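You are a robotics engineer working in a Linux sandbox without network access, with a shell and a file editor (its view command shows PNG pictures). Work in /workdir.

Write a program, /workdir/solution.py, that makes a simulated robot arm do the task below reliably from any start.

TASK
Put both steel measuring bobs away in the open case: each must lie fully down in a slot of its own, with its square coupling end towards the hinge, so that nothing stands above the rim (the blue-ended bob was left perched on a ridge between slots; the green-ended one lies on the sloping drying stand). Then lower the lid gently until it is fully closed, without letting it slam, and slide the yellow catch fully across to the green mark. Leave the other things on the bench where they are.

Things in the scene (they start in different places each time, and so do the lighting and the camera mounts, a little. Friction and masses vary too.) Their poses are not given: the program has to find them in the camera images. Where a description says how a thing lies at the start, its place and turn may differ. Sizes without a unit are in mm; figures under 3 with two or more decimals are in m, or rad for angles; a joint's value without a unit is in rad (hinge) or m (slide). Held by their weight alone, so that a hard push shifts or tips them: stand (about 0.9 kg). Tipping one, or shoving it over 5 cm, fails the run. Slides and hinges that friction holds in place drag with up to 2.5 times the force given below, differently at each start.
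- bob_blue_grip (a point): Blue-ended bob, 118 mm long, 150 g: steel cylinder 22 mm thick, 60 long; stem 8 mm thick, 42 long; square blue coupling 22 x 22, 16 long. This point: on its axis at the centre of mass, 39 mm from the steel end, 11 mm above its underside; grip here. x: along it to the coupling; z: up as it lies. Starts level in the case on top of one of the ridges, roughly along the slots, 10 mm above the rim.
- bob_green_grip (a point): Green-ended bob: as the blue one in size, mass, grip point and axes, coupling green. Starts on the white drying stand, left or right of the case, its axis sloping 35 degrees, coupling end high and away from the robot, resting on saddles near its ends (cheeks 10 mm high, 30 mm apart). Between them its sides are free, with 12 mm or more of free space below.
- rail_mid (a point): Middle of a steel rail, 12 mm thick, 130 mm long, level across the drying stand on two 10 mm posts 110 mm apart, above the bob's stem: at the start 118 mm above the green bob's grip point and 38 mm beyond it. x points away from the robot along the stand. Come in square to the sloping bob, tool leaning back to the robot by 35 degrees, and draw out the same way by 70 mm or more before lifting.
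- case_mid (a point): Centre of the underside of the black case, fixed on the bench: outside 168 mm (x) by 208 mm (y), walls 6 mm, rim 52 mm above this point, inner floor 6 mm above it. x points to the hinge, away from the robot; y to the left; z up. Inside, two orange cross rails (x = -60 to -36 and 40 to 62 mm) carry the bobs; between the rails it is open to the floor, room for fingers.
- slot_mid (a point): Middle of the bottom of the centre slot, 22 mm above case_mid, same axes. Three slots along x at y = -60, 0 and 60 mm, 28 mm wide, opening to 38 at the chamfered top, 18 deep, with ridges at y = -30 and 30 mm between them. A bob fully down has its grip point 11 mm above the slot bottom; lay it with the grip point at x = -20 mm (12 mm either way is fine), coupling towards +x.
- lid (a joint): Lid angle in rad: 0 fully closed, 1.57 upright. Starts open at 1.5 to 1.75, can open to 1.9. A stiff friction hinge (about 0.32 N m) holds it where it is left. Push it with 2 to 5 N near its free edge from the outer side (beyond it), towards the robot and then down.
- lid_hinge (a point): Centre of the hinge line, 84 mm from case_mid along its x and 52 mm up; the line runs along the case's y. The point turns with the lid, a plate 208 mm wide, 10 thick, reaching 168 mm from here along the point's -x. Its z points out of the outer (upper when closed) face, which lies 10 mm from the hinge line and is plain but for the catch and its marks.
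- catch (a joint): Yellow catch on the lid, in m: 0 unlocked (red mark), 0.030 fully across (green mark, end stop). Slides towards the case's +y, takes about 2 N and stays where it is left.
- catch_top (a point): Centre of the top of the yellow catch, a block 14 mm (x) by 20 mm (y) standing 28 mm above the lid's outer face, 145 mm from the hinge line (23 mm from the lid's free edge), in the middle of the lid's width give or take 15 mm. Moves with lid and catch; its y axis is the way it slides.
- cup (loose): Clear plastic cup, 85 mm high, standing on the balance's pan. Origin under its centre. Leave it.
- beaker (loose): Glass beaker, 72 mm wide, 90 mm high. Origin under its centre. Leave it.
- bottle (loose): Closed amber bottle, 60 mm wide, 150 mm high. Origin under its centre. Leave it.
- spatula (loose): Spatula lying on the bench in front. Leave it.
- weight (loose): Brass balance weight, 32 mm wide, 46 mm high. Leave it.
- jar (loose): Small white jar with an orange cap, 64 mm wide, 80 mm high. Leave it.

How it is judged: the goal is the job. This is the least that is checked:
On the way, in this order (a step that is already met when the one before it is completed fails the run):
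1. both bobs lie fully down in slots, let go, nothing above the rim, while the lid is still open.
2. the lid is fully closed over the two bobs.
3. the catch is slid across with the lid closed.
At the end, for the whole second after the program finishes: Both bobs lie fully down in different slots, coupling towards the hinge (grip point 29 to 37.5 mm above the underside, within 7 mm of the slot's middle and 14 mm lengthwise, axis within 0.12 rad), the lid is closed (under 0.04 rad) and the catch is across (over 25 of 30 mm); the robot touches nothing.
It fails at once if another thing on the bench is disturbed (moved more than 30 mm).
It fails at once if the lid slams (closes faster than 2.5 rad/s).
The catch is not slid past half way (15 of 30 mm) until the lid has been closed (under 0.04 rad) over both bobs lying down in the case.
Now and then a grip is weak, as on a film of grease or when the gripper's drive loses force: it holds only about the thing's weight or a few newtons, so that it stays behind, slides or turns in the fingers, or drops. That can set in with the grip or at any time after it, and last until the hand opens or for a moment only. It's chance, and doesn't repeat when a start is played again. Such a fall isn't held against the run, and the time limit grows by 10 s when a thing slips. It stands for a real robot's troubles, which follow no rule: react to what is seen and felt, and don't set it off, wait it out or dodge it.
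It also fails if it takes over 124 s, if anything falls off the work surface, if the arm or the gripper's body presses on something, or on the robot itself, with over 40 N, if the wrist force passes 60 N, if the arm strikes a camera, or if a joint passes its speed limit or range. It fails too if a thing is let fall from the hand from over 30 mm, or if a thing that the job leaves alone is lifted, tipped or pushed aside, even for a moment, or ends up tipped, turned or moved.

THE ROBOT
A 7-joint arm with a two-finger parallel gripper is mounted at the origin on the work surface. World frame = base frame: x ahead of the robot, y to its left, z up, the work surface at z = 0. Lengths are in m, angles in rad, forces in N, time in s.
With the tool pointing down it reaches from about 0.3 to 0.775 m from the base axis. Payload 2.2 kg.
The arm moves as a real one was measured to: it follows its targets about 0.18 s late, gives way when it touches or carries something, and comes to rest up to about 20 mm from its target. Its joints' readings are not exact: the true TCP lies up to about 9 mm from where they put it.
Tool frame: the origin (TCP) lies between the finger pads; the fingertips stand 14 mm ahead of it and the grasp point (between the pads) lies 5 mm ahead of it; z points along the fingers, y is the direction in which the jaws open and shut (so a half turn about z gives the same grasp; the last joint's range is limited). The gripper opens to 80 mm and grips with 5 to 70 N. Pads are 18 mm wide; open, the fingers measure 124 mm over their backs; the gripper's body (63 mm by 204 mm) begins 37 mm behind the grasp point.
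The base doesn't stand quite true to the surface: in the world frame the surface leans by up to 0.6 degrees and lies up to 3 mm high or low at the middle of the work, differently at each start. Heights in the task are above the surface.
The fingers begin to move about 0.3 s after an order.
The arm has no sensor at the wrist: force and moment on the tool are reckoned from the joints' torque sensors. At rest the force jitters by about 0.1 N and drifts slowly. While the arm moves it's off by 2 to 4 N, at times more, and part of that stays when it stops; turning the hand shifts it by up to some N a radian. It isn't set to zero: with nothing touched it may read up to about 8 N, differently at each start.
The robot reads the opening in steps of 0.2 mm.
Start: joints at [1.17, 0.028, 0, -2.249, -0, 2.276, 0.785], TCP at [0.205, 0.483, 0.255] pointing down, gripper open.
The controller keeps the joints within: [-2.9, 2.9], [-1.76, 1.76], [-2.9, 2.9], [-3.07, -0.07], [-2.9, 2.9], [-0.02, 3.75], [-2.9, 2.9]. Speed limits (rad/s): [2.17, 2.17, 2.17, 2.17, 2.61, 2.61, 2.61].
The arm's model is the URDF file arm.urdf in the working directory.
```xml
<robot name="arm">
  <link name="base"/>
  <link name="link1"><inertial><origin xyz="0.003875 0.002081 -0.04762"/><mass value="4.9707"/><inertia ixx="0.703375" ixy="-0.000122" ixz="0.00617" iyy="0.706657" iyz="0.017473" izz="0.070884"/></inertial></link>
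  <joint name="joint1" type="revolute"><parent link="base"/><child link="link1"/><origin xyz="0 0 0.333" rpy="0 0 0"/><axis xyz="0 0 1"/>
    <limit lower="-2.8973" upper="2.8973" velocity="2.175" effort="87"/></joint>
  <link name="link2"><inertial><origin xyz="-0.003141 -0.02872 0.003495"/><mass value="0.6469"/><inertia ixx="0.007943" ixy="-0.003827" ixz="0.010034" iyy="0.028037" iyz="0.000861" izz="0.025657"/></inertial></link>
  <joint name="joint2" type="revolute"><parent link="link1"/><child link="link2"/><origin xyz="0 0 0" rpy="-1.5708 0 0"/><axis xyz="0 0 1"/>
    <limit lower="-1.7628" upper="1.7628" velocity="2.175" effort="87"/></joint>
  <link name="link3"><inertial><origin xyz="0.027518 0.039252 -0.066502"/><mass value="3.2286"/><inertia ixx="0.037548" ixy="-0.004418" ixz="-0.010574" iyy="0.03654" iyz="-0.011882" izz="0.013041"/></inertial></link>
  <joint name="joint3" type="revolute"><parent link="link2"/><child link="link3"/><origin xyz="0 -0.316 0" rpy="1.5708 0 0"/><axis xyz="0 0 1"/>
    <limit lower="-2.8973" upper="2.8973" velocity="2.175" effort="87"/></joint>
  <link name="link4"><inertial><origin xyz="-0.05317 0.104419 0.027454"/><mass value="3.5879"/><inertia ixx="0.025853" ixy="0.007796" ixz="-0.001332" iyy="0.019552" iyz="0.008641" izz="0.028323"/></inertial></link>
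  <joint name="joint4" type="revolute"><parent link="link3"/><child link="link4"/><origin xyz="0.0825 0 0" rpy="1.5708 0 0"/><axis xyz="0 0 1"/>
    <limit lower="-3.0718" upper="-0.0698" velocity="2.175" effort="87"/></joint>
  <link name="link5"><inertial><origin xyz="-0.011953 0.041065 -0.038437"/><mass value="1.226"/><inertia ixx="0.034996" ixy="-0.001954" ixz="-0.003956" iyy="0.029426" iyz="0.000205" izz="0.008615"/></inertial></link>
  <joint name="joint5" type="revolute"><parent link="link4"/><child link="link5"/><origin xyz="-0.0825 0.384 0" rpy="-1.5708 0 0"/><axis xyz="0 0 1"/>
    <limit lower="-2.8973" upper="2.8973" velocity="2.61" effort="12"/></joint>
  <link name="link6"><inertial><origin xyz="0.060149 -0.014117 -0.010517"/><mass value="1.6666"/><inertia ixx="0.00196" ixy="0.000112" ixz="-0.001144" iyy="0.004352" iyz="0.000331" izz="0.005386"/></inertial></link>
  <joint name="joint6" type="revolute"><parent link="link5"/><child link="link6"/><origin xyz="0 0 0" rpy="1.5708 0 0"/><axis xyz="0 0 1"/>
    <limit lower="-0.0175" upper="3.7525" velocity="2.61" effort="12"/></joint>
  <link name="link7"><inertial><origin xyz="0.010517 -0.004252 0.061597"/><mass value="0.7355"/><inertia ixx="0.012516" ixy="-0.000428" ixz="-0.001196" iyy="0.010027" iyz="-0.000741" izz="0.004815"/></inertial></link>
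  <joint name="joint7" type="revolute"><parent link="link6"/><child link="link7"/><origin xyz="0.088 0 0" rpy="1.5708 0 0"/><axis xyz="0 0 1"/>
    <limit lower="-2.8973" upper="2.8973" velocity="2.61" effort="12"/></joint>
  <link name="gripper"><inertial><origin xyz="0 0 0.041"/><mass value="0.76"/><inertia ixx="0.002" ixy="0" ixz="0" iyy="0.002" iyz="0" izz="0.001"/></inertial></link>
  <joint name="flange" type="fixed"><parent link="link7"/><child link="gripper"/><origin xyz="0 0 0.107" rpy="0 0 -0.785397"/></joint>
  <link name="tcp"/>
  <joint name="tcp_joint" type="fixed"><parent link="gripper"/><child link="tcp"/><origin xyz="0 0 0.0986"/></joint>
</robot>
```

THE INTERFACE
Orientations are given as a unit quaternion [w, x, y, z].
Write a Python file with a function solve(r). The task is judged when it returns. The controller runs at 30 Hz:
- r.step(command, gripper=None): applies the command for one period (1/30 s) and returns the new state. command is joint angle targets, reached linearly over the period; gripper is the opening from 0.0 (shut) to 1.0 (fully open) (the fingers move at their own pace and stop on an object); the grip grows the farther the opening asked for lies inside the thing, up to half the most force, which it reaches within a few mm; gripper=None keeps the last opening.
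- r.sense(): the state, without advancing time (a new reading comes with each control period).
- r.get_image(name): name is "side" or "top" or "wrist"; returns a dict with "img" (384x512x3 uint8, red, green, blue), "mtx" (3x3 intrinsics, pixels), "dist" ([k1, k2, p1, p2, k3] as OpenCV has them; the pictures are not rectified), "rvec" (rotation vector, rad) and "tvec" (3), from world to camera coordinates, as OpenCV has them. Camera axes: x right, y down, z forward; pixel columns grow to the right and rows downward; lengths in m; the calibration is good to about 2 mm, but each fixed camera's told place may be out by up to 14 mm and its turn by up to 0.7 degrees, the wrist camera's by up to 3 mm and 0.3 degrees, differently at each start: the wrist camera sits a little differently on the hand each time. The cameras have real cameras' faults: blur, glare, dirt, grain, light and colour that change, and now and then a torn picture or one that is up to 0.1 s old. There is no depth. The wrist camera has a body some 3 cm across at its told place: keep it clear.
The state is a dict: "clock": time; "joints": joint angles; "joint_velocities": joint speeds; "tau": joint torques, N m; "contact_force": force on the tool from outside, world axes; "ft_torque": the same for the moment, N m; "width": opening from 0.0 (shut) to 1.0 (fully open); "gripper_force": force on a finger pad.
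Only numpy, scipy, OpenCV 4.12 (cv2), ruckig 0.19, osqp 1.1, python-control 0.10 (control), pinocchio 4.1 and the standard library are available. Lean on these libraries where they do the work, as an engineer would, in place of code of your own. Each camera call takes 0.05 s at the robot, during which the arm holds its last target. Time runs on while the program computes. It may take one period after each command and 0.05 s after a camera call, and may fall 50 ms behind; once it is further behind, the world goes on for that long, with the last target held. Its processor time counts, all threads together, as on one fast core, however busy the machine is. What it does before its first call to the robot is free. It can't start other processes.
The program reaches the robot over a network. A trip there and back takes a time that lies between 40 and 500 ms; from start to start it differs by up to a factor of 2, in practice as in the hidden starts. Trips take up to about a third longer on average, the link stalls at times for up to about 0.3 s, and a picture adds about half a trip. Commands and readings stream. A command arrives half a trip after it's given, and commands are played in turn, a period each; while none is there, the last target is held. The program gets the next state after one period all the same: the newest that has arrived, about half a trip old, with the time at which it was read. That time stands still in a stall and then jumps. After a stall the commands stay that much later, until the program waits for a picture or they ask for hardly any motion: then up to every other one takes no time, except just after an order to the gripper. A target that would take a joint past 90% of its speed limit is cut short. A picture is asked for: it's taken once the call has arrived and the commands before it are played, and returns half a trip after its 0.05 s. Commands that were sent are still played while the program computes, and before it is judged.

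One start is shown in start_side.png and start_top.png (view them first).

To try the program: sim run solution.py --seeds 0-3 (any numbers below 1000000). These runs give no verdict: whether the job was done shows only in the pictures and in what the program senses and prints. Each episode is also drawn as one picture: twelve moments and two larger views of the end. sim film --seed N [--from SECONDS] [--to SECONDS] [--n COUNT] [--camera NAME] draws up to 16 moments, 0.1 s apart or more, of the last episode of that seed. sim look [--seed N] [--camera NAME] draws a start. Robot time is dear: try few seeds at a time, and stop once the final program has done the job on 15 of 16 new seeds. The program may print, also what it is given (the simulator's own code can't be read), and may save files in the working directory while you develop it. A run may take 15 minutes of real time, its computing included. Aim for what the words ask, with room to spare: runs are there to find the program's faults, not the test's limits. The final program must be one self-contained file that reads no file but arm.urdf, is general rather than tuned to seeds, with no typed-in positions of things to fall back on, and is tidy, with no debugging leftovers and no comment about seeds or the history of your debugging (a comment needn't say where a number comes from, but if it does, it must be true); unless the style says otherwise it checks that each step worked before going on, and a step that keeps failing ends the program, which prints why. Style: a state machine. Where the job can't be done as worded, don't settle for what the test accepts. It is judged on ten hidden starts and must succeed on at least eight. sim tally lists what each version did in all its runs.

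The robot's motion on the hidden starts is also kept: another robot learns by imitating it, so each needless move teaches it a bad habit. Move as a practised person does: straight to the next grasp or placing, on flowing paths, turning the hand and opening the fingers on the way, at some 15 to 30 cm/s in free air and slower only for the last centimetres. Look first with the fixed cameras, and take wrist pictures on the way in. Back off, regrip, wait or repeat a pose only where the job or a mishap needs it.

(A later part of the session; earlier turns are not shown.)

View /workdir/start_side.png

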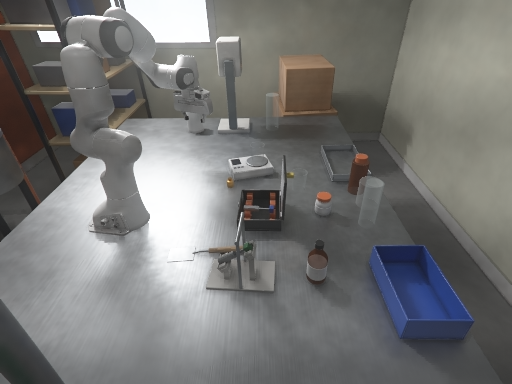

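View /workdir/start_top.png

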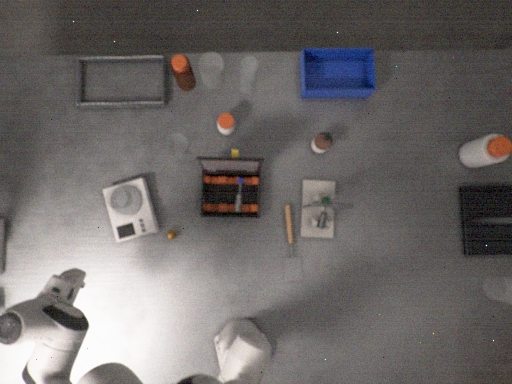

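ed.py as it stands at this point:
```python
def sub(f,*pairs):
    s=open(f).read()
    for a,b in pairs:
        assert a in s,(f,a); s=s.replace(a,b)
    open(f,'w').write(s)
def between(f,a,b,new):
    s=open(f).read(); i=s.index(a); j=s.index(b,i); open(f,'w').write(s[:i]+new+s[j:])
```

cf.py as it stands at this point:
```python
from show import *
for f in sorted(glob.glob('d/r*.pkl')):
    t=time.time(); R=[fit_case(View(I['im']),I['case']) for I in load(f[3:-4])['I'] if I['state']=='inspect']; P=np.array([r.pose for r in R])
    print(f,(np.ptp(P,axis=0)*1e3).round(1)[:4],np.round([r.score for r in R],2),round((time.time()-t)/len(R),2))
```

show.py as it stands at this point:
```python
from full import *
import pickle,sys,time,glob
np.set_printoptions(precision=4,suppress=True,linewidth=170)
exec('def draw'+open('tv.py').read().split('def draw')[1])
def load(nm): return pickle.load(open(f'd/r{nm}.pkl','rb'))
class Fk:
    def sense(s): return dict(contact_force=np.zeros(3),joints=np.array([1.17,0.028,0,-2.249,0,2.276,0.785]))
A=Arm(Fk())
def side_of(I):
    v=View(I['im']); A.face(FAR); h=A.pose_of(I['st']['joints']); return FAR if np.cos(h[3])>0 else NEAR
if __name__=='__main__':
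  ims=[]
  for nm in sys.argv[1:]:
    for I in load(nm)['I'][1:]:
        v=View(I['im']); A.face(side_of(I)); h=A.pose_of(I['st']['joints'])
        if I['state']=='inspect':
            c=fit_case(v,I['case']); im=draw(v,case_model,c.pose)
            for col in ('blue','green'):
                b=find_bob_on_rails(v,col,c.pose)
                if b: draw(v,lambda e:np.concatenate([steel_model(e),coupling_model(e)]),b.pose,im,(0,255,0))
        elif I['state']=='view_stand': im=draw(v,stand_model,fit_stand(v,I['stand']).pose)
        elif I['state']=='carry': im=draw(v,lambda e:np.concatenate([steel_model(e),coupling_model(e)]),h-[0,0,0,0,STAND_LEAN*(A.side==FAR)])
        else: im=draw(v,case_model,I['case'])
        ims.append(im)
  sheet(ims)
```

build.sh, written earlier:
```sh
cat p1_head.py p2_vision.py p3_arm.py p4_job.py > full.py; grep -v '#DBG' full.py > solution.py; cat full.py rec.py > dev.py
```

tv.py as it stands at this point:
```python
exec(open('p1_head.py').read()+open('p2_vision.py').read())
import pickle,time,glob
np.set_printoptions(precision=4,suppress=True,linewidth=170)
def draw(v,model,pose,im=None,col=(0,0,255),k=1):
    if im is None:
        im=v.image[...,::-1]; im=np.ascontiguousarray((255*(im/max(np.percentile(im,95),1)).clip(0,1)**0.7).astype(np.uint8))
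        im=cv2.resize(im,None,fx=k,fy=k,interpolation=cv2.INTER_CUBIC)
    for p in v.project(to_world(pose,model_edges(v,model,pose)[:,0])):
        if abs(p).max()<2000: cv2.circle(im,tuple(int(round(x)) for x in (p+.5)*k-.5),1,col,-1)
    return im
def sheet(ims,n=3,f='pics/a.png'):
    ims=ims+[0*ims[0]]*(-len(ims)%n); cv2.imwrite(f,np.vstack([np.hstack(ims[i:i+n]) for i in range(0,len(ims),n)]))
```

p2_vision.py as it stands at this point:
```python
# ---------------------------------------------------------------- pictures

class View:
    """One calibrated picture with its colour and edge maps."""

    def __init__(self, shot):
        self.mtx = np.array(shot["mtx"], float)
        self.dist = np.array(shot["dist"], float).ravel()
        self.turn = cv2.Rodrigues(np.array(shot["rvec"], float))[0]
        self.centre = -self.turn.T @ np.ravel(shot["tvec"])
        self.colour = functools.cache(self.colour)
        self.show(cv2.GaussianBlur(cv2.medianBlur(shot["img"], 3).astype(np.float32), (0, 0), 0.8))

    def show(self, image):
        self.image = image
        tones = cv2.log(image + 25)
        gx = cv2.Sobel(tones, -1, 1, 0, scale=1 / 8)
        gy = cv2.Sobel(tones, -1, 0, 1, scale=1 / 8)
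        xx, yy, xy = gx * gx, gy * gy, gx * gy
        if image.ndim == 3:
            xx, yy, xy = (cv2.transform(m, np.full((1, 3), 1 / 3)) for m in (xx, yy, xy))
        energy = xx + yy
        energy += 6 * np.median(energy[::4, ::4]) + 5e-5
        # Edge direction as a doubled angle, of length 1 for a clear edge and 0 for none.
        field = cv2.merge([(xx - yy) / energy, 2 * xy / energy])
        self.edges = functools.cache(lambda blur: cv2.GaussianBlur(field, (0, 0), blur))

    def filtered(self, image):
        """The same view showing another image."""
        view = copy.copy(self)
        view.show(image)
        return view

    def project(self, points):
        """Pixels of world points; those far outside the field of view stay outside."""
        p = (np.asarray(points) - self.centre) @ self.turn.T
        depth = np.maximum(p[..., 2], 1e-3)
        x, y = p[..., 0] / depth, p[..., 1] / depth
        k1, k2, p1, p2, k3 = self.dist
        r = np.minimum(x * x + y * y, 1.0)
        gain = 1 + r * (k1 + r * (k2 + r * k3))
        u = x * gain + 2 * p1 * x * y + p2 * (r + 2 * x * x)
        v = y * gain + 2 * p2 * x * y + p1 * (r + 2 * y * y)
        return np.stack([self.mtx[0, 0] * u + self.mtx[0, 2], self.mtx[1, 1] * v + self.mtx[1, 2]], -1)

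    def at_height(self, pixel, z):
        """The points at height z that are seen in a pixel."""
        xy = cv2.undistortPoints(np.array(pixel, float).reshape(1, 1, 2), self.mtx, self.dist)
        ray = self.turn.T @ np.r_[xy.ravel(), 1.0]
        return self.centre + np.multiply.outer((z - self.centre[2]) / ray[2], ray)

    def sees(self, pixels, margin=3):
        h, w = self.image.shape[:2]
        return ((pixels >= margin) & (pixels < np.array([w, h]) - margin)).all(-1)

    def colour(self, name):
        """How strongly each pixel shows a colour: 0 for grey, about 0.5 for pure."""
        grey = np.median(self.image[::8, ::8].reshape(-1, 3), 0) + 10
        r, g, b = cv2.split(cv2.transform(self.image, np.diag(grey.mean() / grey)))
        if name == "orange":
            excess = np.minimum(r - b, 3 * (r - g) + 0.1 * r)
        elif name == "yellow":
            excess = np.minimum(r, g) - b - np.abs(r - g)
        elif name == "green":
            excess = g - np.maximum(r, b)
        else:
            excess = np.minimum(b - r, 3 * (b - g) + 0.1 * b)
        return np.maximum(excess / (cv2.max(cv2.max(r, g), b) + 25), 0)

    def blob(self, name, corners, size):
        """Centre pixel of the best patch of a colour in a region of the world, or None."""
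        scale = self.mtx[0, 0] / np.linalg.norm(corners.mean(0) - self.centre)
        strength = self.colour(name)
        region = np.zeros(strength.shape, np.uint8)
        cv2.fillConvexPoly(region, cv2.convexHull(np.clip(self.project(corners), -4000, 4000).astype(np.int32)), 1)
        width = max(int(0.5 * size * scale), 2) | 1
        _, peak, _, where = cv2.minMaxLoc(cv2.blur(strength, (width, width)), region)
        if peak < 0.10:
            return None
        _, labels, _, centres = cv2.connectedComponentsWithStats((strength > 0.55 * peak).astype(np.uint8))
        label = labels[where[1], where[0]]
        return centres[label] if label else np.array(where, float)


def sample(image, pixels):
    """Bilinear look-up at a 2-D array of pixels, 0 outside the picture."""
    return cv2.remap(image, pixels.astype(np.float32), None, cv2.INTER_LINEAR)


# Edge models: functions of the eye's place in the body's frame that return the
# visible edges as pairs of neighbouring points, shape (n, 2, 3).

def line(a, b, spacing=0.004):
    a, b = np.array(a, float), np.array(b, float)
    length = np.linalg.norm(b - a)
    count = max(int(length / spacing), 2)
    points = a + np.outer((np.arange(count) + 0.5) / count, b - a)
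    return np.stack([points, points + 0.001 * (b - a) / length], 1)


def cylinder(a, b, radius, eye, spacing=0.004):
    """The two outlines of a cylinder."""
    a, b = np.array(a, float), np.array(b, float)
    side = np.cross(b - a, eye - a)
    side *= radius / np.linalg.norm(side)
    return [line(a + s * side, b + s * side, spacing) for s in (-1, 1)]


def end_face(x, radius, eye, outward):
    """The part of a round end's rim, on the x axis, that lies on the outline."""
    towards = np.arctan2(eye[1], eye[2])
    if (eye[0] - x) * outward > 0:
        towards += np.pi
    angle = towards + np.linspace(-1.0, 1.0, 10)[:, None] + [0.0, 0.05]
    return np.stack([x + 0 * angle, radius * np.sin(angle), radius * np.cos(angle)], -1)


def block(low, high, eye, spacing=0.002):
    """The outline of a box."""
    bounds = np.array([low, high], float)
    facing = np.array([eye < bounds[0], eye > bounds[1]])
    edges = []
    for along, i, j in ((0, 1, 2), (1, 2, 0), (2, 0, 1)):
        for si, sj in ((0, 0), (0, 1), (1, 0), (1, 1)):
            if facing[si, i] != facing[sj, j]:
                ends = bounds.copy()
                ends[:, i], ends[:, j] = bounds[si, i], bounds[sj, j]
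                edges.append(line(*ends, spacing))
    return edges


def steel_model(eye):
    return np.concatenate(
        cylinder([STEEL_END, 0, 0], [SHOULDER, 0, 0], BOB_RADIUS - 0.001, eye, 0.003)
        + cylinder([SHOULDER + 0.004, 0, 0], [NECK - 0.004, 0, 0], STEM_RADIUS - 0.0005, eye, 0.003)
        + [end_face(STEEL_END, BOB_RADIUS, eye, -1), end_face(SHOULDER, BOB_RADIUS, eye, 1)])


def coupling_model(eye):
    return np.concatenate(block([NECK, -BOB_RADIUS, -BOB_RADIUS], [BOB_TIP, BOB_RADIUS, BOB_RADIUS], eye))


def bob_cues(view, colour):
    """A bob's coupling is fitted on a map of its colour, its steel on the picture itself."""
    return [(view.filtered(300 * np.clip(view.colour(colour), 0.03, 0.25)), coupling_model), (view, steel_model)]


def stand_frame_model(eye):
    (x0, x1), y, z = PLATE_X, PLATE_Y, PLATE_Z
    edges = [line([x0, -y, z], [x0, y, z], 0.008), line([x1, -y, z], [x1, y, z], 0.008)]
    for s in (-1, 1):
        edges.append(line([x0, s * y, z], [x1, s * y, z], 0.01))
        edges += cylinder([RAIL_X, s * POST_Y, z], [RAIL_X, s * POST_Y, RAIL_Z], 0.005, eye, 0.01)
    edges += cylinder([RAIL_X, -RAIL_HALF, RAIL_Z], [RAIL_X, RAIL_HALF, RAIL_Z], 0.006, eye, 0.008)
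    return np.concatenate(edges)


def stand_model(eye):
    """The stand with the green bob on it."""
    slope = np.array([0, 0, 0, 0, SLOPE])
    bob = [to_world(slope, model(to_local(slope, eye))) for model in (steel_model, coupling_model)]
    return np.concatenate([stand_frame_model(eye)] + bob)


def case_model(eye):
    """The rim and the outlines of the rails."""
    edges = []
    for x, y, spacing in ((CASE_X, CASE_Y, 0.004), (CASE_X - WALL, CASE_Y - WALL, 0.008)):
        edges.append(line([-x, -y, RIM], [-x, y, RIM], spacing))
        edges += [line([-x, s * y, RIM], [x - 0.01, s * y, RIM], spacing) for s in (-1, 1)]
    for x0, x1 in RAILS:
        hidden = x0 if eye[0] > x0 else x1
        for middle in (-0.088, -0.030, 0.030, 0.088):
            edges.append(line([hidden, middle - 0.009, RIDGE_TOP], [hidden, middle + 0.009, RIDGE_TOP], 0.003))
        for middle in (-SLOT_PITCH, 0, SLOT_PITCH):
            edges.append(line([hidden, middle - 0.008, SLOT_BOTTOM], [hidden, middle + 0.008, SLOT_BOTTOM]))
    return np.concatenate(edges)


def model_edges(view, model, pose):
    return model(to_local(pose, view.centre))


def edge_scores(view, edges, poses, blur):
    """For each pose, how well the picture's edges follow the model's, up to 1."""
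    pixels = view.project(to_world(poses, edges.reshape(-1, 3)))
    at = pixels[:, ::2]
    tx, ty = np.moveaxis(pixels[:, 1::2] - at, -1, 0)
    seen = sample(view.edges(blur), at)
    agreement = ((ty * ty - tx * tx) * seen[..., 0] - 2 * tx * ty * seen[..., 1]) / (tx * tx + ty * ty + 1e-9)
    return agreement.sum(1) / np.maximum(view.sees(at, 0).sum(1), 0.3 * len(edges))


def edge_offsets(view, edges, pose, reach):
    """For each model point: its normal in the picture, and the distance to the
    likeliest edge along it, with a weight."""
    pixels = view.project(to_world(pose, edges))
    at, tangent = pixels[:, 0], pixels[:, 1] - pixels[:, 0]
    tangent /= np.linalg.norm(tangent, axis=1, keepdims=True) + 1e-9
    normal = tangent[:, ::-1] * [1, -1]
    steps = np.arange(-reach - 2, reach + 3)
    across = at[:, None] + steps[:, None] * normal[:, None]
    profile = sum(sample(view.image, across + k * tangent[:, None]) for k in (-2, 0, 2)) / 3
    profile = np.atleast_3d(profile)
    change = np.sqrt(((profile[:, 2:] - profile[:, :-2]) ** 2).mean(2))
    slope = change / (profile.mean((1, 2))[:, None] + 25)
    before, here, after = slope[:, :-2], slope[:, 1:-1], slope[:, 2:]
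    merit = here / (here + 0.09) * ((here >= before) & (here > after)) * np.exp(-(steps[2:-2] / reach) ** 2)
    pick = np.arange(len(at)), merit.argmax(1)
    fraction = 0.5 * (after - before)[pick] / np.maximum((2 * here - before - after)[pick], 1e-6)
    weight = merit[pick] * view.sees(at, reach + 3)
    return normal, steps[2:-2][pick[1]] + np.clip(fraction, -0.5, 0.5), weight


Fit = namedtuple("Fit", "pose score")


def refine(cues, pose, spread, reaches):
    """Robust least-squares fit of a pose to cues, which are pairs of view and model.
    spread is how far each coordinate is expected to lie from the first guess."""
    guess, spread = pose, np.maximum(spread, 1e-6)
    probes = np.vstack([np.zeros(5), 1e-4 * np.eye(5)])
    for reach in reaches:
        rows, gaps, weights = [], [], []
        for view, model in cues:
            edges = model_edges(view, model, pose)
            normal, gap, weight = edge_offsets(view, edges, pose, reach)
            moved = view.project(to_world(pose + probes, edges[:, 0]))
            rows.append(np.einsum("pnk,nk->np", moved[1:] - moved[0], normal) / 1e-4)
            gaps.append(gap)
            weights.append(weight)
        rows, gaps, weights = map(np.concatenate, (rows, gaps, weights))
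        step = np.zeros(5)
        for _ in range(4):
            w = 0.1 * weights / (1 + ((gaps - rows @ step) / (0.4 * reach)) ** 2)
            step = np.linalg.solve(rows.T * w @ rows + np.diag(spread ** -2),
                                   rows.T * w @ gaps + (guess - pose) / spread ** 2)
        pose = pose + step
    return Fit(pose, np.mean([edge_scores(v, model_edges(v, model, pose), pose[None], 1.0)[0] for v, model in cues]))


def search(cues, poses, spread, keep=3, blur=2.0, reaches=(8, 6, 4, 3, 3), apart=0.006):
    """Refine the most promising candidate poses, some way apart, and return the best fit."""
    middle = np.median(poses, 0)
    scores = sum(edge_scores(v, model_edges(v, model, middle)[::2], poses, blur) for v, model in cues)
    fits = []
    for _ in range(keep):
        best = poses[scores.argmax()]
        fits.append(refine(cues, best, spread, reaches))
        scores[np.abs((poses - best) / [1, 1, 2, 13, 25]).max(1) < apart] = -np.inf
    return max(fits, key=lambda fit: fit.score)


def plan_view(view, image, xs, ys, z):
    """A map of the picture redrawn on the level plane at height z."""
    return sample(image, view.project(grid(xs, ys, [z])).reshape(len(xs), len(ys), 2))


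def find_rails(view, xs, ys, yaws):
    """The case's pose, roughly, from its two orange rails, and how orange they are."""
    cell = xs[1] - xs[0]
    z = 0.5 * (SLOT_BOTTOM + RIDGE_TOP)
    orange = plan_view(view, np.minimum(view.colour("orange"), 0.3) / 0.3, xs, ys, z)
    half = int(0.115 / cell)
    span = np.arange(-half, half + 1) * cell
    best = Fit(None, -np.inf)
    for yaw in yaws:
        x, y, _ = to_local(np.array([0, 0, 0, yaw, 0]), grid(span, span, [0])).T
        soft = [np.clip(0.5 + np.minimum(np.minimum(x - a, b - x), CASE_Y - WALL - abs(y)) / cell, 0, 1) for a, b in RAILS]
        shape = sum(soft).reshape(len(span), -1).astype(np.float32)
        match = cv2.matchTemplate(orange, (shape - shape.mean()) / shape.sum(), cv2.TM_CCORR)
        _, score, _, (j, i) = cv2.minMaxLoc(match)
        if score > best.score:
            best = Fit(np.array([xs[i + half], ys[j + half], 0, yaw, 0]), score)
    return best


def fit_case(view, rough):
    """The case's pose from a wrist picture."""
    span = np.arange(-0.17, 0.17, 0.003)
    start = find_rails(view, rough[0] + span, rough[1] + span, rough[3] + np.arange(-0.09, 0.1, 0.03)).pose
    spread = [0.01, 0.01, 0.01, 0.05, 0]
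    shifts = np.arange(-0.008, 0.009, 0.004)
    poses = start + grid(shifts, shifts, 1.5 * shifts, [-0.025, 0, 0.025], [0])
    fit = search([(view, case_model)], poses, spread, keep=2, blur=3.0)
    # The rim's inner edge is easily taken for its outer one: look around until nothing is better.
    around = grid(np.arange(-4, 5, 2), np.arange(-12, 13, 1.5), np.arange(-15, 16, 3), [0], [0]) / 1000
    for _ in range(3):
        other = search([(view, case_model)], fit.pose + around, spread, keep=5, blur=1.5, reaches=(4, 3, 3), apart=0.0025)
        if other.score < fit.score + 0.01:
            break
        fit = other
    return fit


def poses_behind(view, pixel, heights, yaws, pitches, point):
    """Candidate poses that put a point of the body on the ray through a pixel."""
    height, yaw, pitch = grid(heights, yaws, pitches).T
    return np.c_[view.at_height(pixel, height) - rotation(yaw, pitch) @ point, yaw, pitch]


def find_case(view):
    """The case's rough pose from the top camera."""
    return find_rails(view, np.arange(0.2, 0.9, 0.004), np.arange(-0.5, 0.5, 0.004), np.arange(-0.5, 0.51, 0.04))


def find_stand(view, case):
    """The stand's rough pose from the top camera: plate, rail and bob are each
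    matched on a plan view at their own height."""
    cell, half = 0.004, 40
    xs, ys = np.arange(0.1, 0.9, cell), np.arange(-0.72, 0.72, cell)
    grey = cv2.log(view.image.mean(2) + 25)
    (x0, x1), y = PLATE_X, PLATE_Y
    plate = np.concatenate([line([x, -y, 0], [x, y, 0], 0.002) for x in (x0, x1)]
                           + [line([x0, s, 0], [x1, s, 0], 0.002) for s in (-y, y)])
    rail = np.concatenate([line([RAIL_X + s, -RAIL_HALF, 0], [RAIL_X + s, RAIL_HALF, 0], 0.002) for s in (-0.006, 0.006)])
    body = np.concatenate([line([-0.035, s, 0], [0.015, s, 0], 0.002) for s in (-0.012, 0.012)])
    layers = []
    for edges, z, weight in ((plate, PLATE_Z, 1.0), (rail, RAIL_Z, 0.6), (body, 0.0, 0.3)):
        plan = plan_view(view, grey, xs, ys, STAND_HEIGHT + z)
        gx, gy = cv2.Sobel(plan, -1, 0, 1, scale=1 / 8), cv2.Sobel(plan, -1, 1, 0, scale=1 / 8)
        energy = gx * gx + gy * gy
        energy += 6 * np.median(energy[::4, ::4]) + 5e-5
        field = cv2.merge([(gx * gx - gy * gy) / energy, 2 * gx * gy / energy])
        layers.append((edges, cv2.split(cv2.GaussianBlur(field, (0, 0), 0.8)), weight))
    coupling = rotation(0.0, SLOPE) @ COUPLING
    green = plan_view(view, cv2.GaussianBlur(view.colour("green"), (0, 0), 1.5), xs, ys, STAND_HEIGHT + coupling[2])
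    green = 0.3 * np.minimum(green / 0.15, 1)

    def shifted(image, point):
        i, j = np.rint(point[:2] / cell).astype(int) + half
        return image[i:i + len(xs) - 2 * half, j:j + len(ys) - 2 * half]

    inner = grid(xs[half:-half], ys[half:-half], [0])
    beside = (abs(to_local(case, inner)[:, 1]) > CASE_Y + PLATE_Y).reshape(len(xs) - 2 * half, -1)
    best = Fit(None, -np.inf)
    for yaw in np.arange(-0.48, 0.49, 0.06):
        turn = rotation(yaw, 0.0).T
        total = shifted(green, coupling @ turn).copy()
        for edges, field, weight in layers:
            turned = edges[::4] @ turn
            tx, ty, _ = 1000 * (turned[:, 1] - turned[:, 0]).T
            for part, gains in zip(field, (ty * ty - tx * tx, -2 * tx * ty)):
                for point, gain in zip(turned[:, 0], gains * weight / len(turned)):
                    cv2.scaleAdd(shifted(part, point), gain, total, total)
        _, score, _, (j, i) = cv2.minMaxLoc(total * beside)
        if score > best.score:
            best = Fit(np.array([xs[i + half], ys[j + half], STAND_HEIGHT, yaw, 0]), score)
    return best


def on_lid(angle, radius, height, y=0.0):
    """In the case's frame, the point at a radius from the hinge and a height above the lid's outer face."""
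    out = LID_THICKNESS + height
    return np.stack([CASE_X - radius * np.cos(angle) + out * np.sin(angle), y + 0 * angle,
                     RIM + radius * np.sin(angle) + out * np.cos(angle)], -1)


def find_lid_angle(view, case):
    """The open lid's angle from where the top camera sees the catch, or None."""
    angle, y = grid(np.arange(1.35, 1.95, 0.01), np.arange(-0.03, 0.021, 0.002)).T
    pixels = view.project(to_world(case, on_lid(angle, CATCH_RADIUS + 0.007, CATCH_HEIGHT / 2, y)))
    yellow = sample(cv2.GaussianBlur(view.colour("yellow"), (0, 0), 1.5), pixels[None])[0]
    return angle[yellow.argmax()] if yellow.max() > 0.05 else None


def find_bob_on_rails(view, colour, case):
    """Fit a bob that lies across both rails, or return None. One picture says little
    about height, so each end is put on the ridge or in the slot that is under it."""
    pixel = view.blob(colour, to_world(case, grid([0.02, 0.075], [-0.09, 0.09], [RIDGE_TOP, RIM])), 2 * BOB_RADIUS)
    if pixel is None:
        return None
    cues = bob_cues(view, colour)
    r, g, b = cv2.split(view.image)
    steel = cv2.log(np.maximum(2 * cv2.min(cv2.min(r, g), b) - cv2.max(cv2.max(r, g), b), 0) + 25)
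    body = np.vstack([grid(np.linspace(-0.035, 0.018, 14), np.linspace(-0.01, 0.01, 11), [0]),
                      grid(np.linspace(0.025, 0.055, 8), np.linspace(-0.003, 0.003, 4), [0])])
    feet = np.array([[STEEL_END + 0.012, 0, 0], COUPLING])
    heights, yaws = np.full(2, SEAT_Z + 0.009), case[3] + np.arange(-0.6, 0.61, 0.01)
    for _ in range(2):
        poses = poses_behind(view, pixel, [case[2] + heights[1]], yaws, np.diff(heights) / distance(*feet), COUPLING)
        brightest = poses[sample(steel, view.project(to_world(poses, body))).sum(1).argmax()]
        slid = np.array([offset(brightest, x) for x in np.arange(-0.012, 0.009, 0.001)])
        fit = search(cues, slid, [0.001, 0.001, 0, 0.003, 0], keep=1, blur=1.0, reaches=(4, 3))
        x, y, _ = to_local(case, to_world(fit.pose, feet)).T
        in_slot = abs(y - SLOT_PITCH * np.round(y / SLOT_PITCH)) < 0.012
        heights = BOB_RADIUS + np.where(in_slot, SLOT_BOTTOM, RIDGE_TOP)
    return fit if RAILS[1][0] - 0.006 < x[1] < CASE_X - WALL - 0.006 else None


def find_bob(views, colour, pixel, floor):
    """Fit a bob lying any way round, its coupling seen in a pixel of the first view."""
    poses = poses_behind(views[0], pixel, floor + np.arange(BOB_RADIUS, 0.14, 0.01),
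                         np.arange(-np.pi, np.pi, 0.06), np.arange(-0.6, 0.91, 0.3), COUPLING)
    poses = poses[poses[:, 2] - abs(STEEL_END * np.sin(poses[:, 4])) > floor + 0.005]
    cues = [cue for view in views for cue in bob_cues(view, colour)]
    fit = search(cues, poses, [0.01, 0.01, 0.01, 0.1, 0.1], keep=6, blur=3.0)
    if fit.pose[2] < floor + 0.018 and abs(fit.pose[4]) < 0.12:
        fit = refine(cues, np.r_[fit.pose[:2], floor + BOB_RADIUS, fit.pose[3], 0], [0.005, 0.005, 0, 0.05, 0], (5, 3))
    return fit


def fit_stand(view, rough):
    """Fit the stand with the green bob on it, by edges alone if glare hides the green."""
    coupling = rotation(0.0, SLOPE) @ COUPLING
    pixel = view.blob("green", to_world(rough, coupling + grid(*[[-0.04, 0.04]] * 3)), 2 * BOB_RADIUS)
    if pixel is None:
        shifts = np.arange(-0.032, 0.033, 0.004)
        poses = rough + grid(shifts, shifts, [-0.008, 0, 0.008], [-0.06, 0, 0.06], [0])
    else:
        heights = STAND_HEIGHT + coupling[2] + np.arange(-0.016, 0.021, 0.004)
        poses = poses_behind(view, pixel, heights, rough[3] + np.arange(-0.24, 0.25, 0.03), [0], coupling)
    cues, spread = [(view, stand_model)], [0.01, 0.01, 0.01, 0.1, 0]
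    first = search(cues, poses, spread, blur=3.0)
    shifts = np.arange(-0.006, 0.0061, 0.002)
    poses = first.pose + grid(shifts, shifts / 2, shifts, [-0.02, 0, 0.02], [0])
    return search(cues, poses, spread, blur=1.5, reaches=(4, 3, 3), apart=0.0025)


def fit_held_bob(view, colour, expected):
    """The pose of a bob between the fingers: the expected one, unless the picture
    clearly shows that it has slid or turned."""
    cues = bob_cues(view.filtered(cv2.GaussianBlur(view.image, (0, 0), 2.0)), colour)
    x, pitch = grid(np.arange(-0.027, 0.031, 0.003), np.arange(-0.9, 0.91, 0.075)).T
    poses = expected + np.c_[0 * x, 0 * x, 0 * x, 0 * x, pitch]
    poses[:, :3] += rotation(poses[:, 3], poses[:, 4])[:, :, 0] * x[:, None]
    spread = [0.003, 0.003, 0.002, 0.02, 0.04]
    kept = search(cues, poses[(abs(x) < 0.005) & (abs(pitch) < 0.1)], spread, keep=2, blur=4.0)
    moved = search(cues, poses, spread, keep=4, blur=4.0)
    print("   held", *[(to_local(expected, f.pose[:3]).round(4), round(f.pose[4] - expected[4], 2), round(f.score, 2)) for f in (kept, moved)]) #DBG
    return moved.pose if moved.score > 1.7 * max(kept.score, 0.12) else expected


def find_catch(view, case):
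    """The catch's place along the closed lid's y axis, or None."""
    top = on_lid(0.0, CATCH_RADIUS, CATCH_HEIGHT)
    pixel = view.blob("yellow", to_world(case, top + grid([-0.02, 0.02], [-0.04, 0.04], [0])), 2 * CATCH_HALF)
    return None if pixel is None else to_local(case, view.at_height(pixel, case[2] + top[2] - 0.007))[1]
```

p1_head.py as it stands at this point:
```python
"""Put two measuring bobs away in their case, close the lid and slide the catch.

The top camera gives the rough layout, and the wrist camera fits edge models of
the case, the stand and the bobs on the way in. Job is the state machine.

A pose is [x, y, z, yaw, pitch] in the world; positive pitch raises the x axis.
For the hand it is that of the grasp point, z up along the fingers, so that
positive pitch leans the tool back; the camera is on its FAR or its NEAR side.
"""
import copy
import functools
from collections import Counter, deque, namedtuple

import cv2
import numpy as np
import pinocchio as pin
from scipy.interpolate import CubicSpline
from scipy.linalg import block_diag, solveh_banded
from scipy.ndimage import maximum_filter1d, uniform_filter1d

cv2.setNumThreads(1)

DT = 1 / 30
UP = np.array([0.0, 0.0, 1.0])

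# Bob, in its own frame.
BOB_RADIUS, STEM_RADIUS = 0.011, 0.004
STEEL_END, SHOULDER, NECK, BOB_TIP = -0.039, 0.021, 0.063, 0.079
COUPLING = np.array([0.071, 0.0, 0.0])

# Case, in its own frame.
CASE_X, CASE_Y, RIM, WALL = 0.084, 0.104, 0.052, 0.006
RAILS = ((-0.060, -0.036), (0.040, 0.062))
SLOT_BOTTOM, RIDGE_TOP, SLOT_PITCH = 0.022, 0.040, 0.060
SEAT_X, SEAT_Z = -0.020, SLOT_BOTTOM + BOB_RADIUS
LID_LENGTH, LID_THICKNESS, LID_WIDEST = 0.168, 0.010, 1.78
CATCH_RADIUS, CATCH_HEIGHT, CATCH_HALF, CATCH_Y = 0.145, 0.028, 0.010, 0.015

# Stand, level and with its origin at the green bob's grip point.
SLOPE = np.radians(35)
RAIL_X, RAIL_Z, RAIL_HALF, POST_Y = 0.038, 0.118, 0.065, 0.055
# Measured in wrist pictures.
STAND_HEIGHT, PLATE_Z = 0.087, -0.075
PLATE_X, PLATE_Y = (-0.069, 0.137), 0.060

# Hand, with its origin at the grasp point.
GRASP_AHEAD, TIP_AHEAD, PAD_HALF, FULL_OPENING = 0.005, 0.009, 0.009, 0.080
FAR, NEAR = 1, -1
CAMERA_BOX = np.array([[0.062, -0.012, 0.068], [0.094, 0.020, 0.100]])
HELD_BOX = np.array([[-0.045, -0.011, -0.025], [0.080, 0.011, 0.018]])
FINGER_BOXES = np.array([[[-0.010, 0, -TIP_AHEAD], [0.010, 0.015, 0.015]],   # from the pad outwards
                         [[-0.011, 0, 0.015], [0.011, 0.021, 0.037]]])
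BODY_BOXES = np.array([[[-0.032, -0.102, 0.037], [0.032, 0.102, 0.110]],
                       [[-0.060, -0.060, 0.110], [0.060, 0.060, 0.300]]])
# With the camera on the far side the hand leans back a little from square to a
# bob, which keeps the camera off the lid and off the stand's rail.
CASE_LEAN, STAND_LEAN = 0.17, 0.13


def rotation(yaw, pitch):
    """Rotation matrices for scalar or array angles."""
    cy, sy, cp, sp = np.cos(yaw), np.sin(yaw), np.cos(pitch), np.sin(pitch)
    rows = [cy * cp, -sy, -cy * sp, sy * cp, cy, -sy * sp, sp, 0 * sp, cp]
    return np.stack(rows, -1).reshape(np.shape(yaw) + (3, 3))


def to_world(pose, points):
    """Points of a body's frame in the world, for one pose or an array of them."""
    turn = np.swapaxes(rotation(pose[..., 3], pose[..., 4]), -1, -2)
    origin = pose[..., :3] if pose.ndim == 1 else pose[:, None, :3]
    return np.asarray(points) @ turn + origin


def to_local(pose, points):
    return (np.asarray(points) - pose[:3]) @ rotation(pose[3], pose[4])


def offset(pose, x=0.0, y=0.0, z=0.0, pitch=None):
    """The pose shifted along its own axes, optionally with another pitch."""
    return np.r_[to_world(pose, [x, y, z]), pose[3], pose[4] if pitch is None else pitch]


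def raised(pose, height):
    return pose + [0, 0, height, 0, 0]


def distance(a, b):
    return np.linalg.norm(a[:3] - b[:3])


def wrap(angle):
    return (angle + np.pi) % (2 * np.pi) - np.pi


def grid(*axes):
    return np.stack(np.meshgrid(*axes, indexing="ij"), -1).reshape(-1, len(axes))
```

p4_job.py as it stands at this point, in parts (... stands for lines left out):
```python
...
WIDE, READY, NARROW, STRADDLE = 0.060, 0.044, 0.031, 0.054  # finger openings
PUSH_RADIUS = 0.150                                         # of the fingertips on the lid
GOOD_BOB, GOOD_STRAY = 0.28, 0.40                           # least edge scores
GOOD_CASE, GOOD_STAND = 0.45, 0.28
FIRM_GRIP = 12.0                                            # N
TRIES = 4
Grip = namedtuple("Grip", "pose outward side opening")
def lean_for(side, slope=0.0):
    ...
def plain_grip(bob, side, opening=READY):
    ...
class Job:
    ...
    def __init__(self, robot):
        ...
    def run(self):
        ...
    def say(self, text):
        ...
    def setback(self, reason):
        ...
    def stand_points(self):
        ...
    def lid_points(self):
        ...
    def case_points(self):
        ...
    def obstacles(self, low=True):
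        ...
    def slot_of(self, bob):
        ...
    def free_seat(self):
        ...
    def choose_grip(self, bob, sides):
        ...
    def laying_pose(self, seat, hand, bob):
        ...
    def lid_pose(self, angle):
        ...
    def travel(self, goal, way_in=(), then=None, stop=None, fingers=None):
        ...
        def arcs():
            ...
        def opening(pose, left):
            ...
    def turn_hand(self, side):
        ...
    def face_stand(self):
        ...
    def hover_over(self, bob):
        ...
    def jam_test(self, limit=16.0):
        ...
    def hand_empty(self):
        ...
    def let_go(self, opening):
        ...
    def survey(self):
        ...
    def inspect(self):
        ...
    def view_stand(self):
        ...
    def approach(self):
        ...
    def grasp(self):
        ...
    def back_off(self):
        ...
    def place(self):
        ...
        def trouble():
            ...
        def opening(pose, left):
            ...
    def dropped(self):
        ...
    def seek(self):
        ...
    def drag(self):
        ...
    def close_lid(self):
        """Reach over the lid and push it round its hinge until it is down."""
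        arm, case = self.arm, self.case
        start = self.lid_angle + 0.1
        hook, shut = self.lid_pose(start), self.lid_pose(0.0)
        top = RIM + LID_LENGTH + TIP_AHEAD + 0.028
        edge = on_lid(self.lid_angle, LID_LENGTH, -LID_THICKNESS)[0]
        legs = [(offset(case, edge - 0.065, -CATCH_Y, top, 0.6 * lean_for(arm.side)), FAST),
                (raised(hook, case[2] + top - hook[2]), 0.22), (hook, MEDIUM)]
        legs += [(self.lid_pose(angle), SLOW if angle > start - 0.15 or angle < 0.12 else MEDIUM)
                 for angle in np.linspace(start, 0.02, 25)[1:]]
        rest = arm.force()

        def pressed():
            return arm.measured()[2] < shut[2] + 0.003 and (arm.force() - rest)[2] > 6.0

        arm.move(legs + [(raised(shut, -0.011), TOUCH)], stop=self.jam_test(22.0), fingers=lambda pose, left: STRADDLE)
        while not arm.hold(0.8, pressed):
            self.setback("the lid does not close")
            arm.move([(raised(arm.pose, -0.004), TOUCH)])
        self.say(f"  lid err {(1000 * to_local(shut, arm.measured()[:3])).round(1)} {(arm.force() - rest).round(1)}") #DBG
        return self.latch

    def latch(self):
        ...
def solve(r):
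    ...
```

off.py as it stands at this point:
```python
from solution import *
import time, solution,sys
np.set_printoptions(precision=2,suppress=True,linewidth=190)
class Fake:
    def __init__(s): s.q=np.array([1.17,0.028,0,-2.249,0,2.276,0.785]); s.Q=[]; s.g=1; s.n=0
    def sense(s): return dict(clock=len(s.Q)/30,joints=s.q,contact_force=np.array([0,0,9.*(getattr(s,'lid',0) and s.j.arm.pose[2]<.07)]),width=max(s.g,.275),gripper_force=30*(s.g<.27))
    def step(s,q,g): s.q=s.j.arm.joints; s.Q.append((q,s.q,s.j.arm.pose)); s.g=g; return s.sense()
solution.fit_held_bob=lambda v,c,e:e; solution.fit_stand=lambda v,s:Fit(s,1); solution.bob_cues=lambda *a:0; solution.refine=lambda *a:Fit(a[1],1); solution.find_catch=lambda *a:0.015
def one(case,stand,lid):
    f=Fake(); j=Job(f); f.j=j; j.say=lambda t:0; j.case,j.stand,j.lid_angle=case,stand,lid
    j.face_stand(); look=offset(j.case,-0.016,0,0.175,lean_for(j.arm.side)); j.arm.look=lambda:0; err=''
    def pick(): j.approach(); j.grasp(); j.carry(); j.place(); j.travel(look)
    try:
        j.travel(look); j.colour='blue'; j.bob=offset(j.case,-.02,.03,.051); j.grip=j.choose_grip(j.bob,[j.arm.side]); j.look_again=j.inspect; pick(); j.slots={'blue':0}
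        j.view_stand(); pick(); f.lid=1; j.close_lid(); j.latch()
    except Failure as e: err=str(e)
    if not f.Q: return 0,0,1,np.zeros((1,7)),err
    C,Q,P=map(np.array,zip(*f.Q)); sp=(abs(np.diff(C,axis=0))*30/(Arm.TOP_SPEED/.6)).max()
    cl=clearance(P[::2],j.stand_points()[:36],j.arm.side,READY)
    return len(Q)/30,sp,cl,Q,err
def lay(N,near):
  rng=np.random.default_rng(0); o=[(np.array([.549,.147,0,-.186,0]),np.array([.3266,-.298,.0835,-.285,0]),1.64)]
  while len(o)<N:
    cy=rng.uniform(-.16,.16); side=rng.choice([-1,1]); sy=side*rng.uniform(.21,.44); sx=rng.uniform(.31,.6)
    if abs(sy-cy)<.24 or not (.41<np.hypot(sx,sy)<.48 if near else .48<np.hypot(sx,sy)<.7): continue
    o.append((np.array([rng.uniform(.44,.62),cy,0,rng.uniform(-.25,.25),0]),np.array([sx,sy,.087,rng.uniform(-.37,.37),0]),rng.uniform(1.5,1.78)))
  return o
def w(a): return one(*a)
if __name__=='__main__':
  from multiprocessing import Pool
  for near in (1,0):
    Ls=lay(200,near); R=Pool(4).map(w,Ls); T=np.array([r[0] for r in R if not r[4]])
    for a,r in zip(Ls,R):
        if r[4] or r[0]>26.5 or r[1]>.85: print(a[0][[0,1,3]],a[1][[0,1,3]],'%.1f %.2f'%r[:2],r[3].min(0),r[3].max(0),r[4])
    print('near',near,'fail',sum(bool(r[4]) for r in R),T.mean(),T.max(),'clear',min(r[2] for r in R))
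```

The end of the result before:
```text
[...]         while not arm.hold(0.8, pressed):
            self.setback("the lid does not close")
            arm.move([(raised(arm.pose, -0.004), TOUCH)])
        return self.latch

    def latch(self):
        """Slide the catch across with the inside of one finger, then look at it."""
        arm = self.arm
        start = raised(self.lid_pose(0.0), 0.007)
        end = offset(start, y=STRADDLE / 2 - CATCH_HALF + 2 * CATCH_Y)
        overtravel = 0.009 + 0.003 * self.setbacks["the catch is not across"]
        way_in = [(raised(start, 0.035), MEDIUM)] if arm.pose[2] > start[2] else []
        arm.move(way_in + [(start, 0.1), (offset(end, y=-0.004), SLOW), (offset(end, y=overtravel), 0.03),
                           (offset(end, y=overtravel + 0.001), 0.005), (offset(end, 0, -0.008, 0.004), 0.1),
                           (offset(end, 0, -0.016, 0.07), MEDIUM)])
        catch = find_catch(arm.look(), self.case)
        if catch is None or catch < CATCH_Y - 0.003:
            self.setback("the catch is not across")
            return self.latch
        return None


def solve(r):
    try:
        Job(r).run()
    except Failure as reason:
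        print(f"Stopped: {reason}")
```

```bash
cd /workdir; python3 - <<'E'
from ed import *
sub('p2_vision.py',("grid(np.arange(-4, 5, 2),","grid(np.arange(-8, 9, 2),"),("np.arange(-0.48, 0.49, 0.06)","np.arange(-0.54, 0.55, 0.06)"))
sub('p1_head.py',("UP = np.array([0.0, 0.0, 1.0])\n",""))
sub('p4_job.py',("self.lid_angle + 0.1\n","self.lid_angle + 0.12\n"))
sub('off.py',("uniform(-.37,.37)","uniform(-.45,.45)"))
E
sh build.sh; OMP_NUM_THREADS=1 python3 cf.py | awk -F'[][]' '{split($2,a," "); if (a[1]>1.5||a[2]>1.5||a[3]>1.5) print}'
for s in $(seq 100 159); do sim look --seed $s --camera top >/dev/null; done
cat > tl.py <<'E'
from show import *
g=pickle.load(open('d/g0.pkl','rb'))['top']; ims=[]
for s in range(100,160):
    v=View(dict(g,img=cv2.imread(f'pics/look_{s}.png')[...,::-1].copy())); c=find_case(v); st=find_stand(v,c.pose); lid=find_lid_angle(v,c.pose)
    im=v.image.copy(); u,w=v.project(st.pose[:3]).astype(int); im2=cv2.GaussianBlur(im,(0,0),12); m=np.zeros(im.shape[:2],np.float32); m[max(w-55,0):w+40,max(u-50,0):u+50]=1; m=cv2.GaussianBlur(m,(0,0),4)[...,None]
    other=find_stand(View(dict(g,img=(im*(1-m)+im2*m).astype(np.uint8))),c.pose)
    print(s,c.pose[[0,1,3]].round(2),'%.2f'%c.score,st.pose[[0,1,3]].round(2),'%.2f other %.2f'%(st.score,other.score),lid and round(lid,2))
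    o=cv2.imread(f'pics/look_{s}.png')
    for p in v.project(np.vstack([to_world(st.pose,stand_frame_model(to_local(st.pose,v.centre))[::2,0]),to_world(c.pose,case_model(to_local(c.pose,v.centre))[::3,0])])): o[int(p[1]+.5),int(p[0]+.5)]=(0,0,255)
    ims.append(o[125:265,85:400])
sheet(ims,6)
E
OMP_NUM_THREADS=1 python3 tl.py; OMP_NUM_THREADS=1 python3 off.py | grep 'fail\|the'
```

View /workdir/pics/a.png

```text
d/r7679.pkl [7.2 0.5 0.8 1.9] [0.63 0.79 0.68 0.67] 0.21
near 1 fail 0 22.359666666666662 24.0 clear 0.015179692419271258
near 0 fail 0 21.803833333333333 23.7 clear 0.015179692419271237
[ WARN:0@0.665] global loadsave.cpp:275 findDecoder imread_('pics/look_100.png'): can't open/read file: check file path/integrity
Traceback (most recent call last):
  File "/workdir/tl.py", line 4, in <module>
    v=View(dict(g,img=cv2.imread(f'pics/look_{s}.png')[...,::-1].copy())); c=find_case(v); st=find_stand(v,c.pose); lid=find_lid_angle(v,c.pose)
                      ~~~~~~~~~~~~~~~~~~~~~~~~~~~~~~~~^^^^^^^^^^
TypeError: 'NoneType' object is not subscriptable
```

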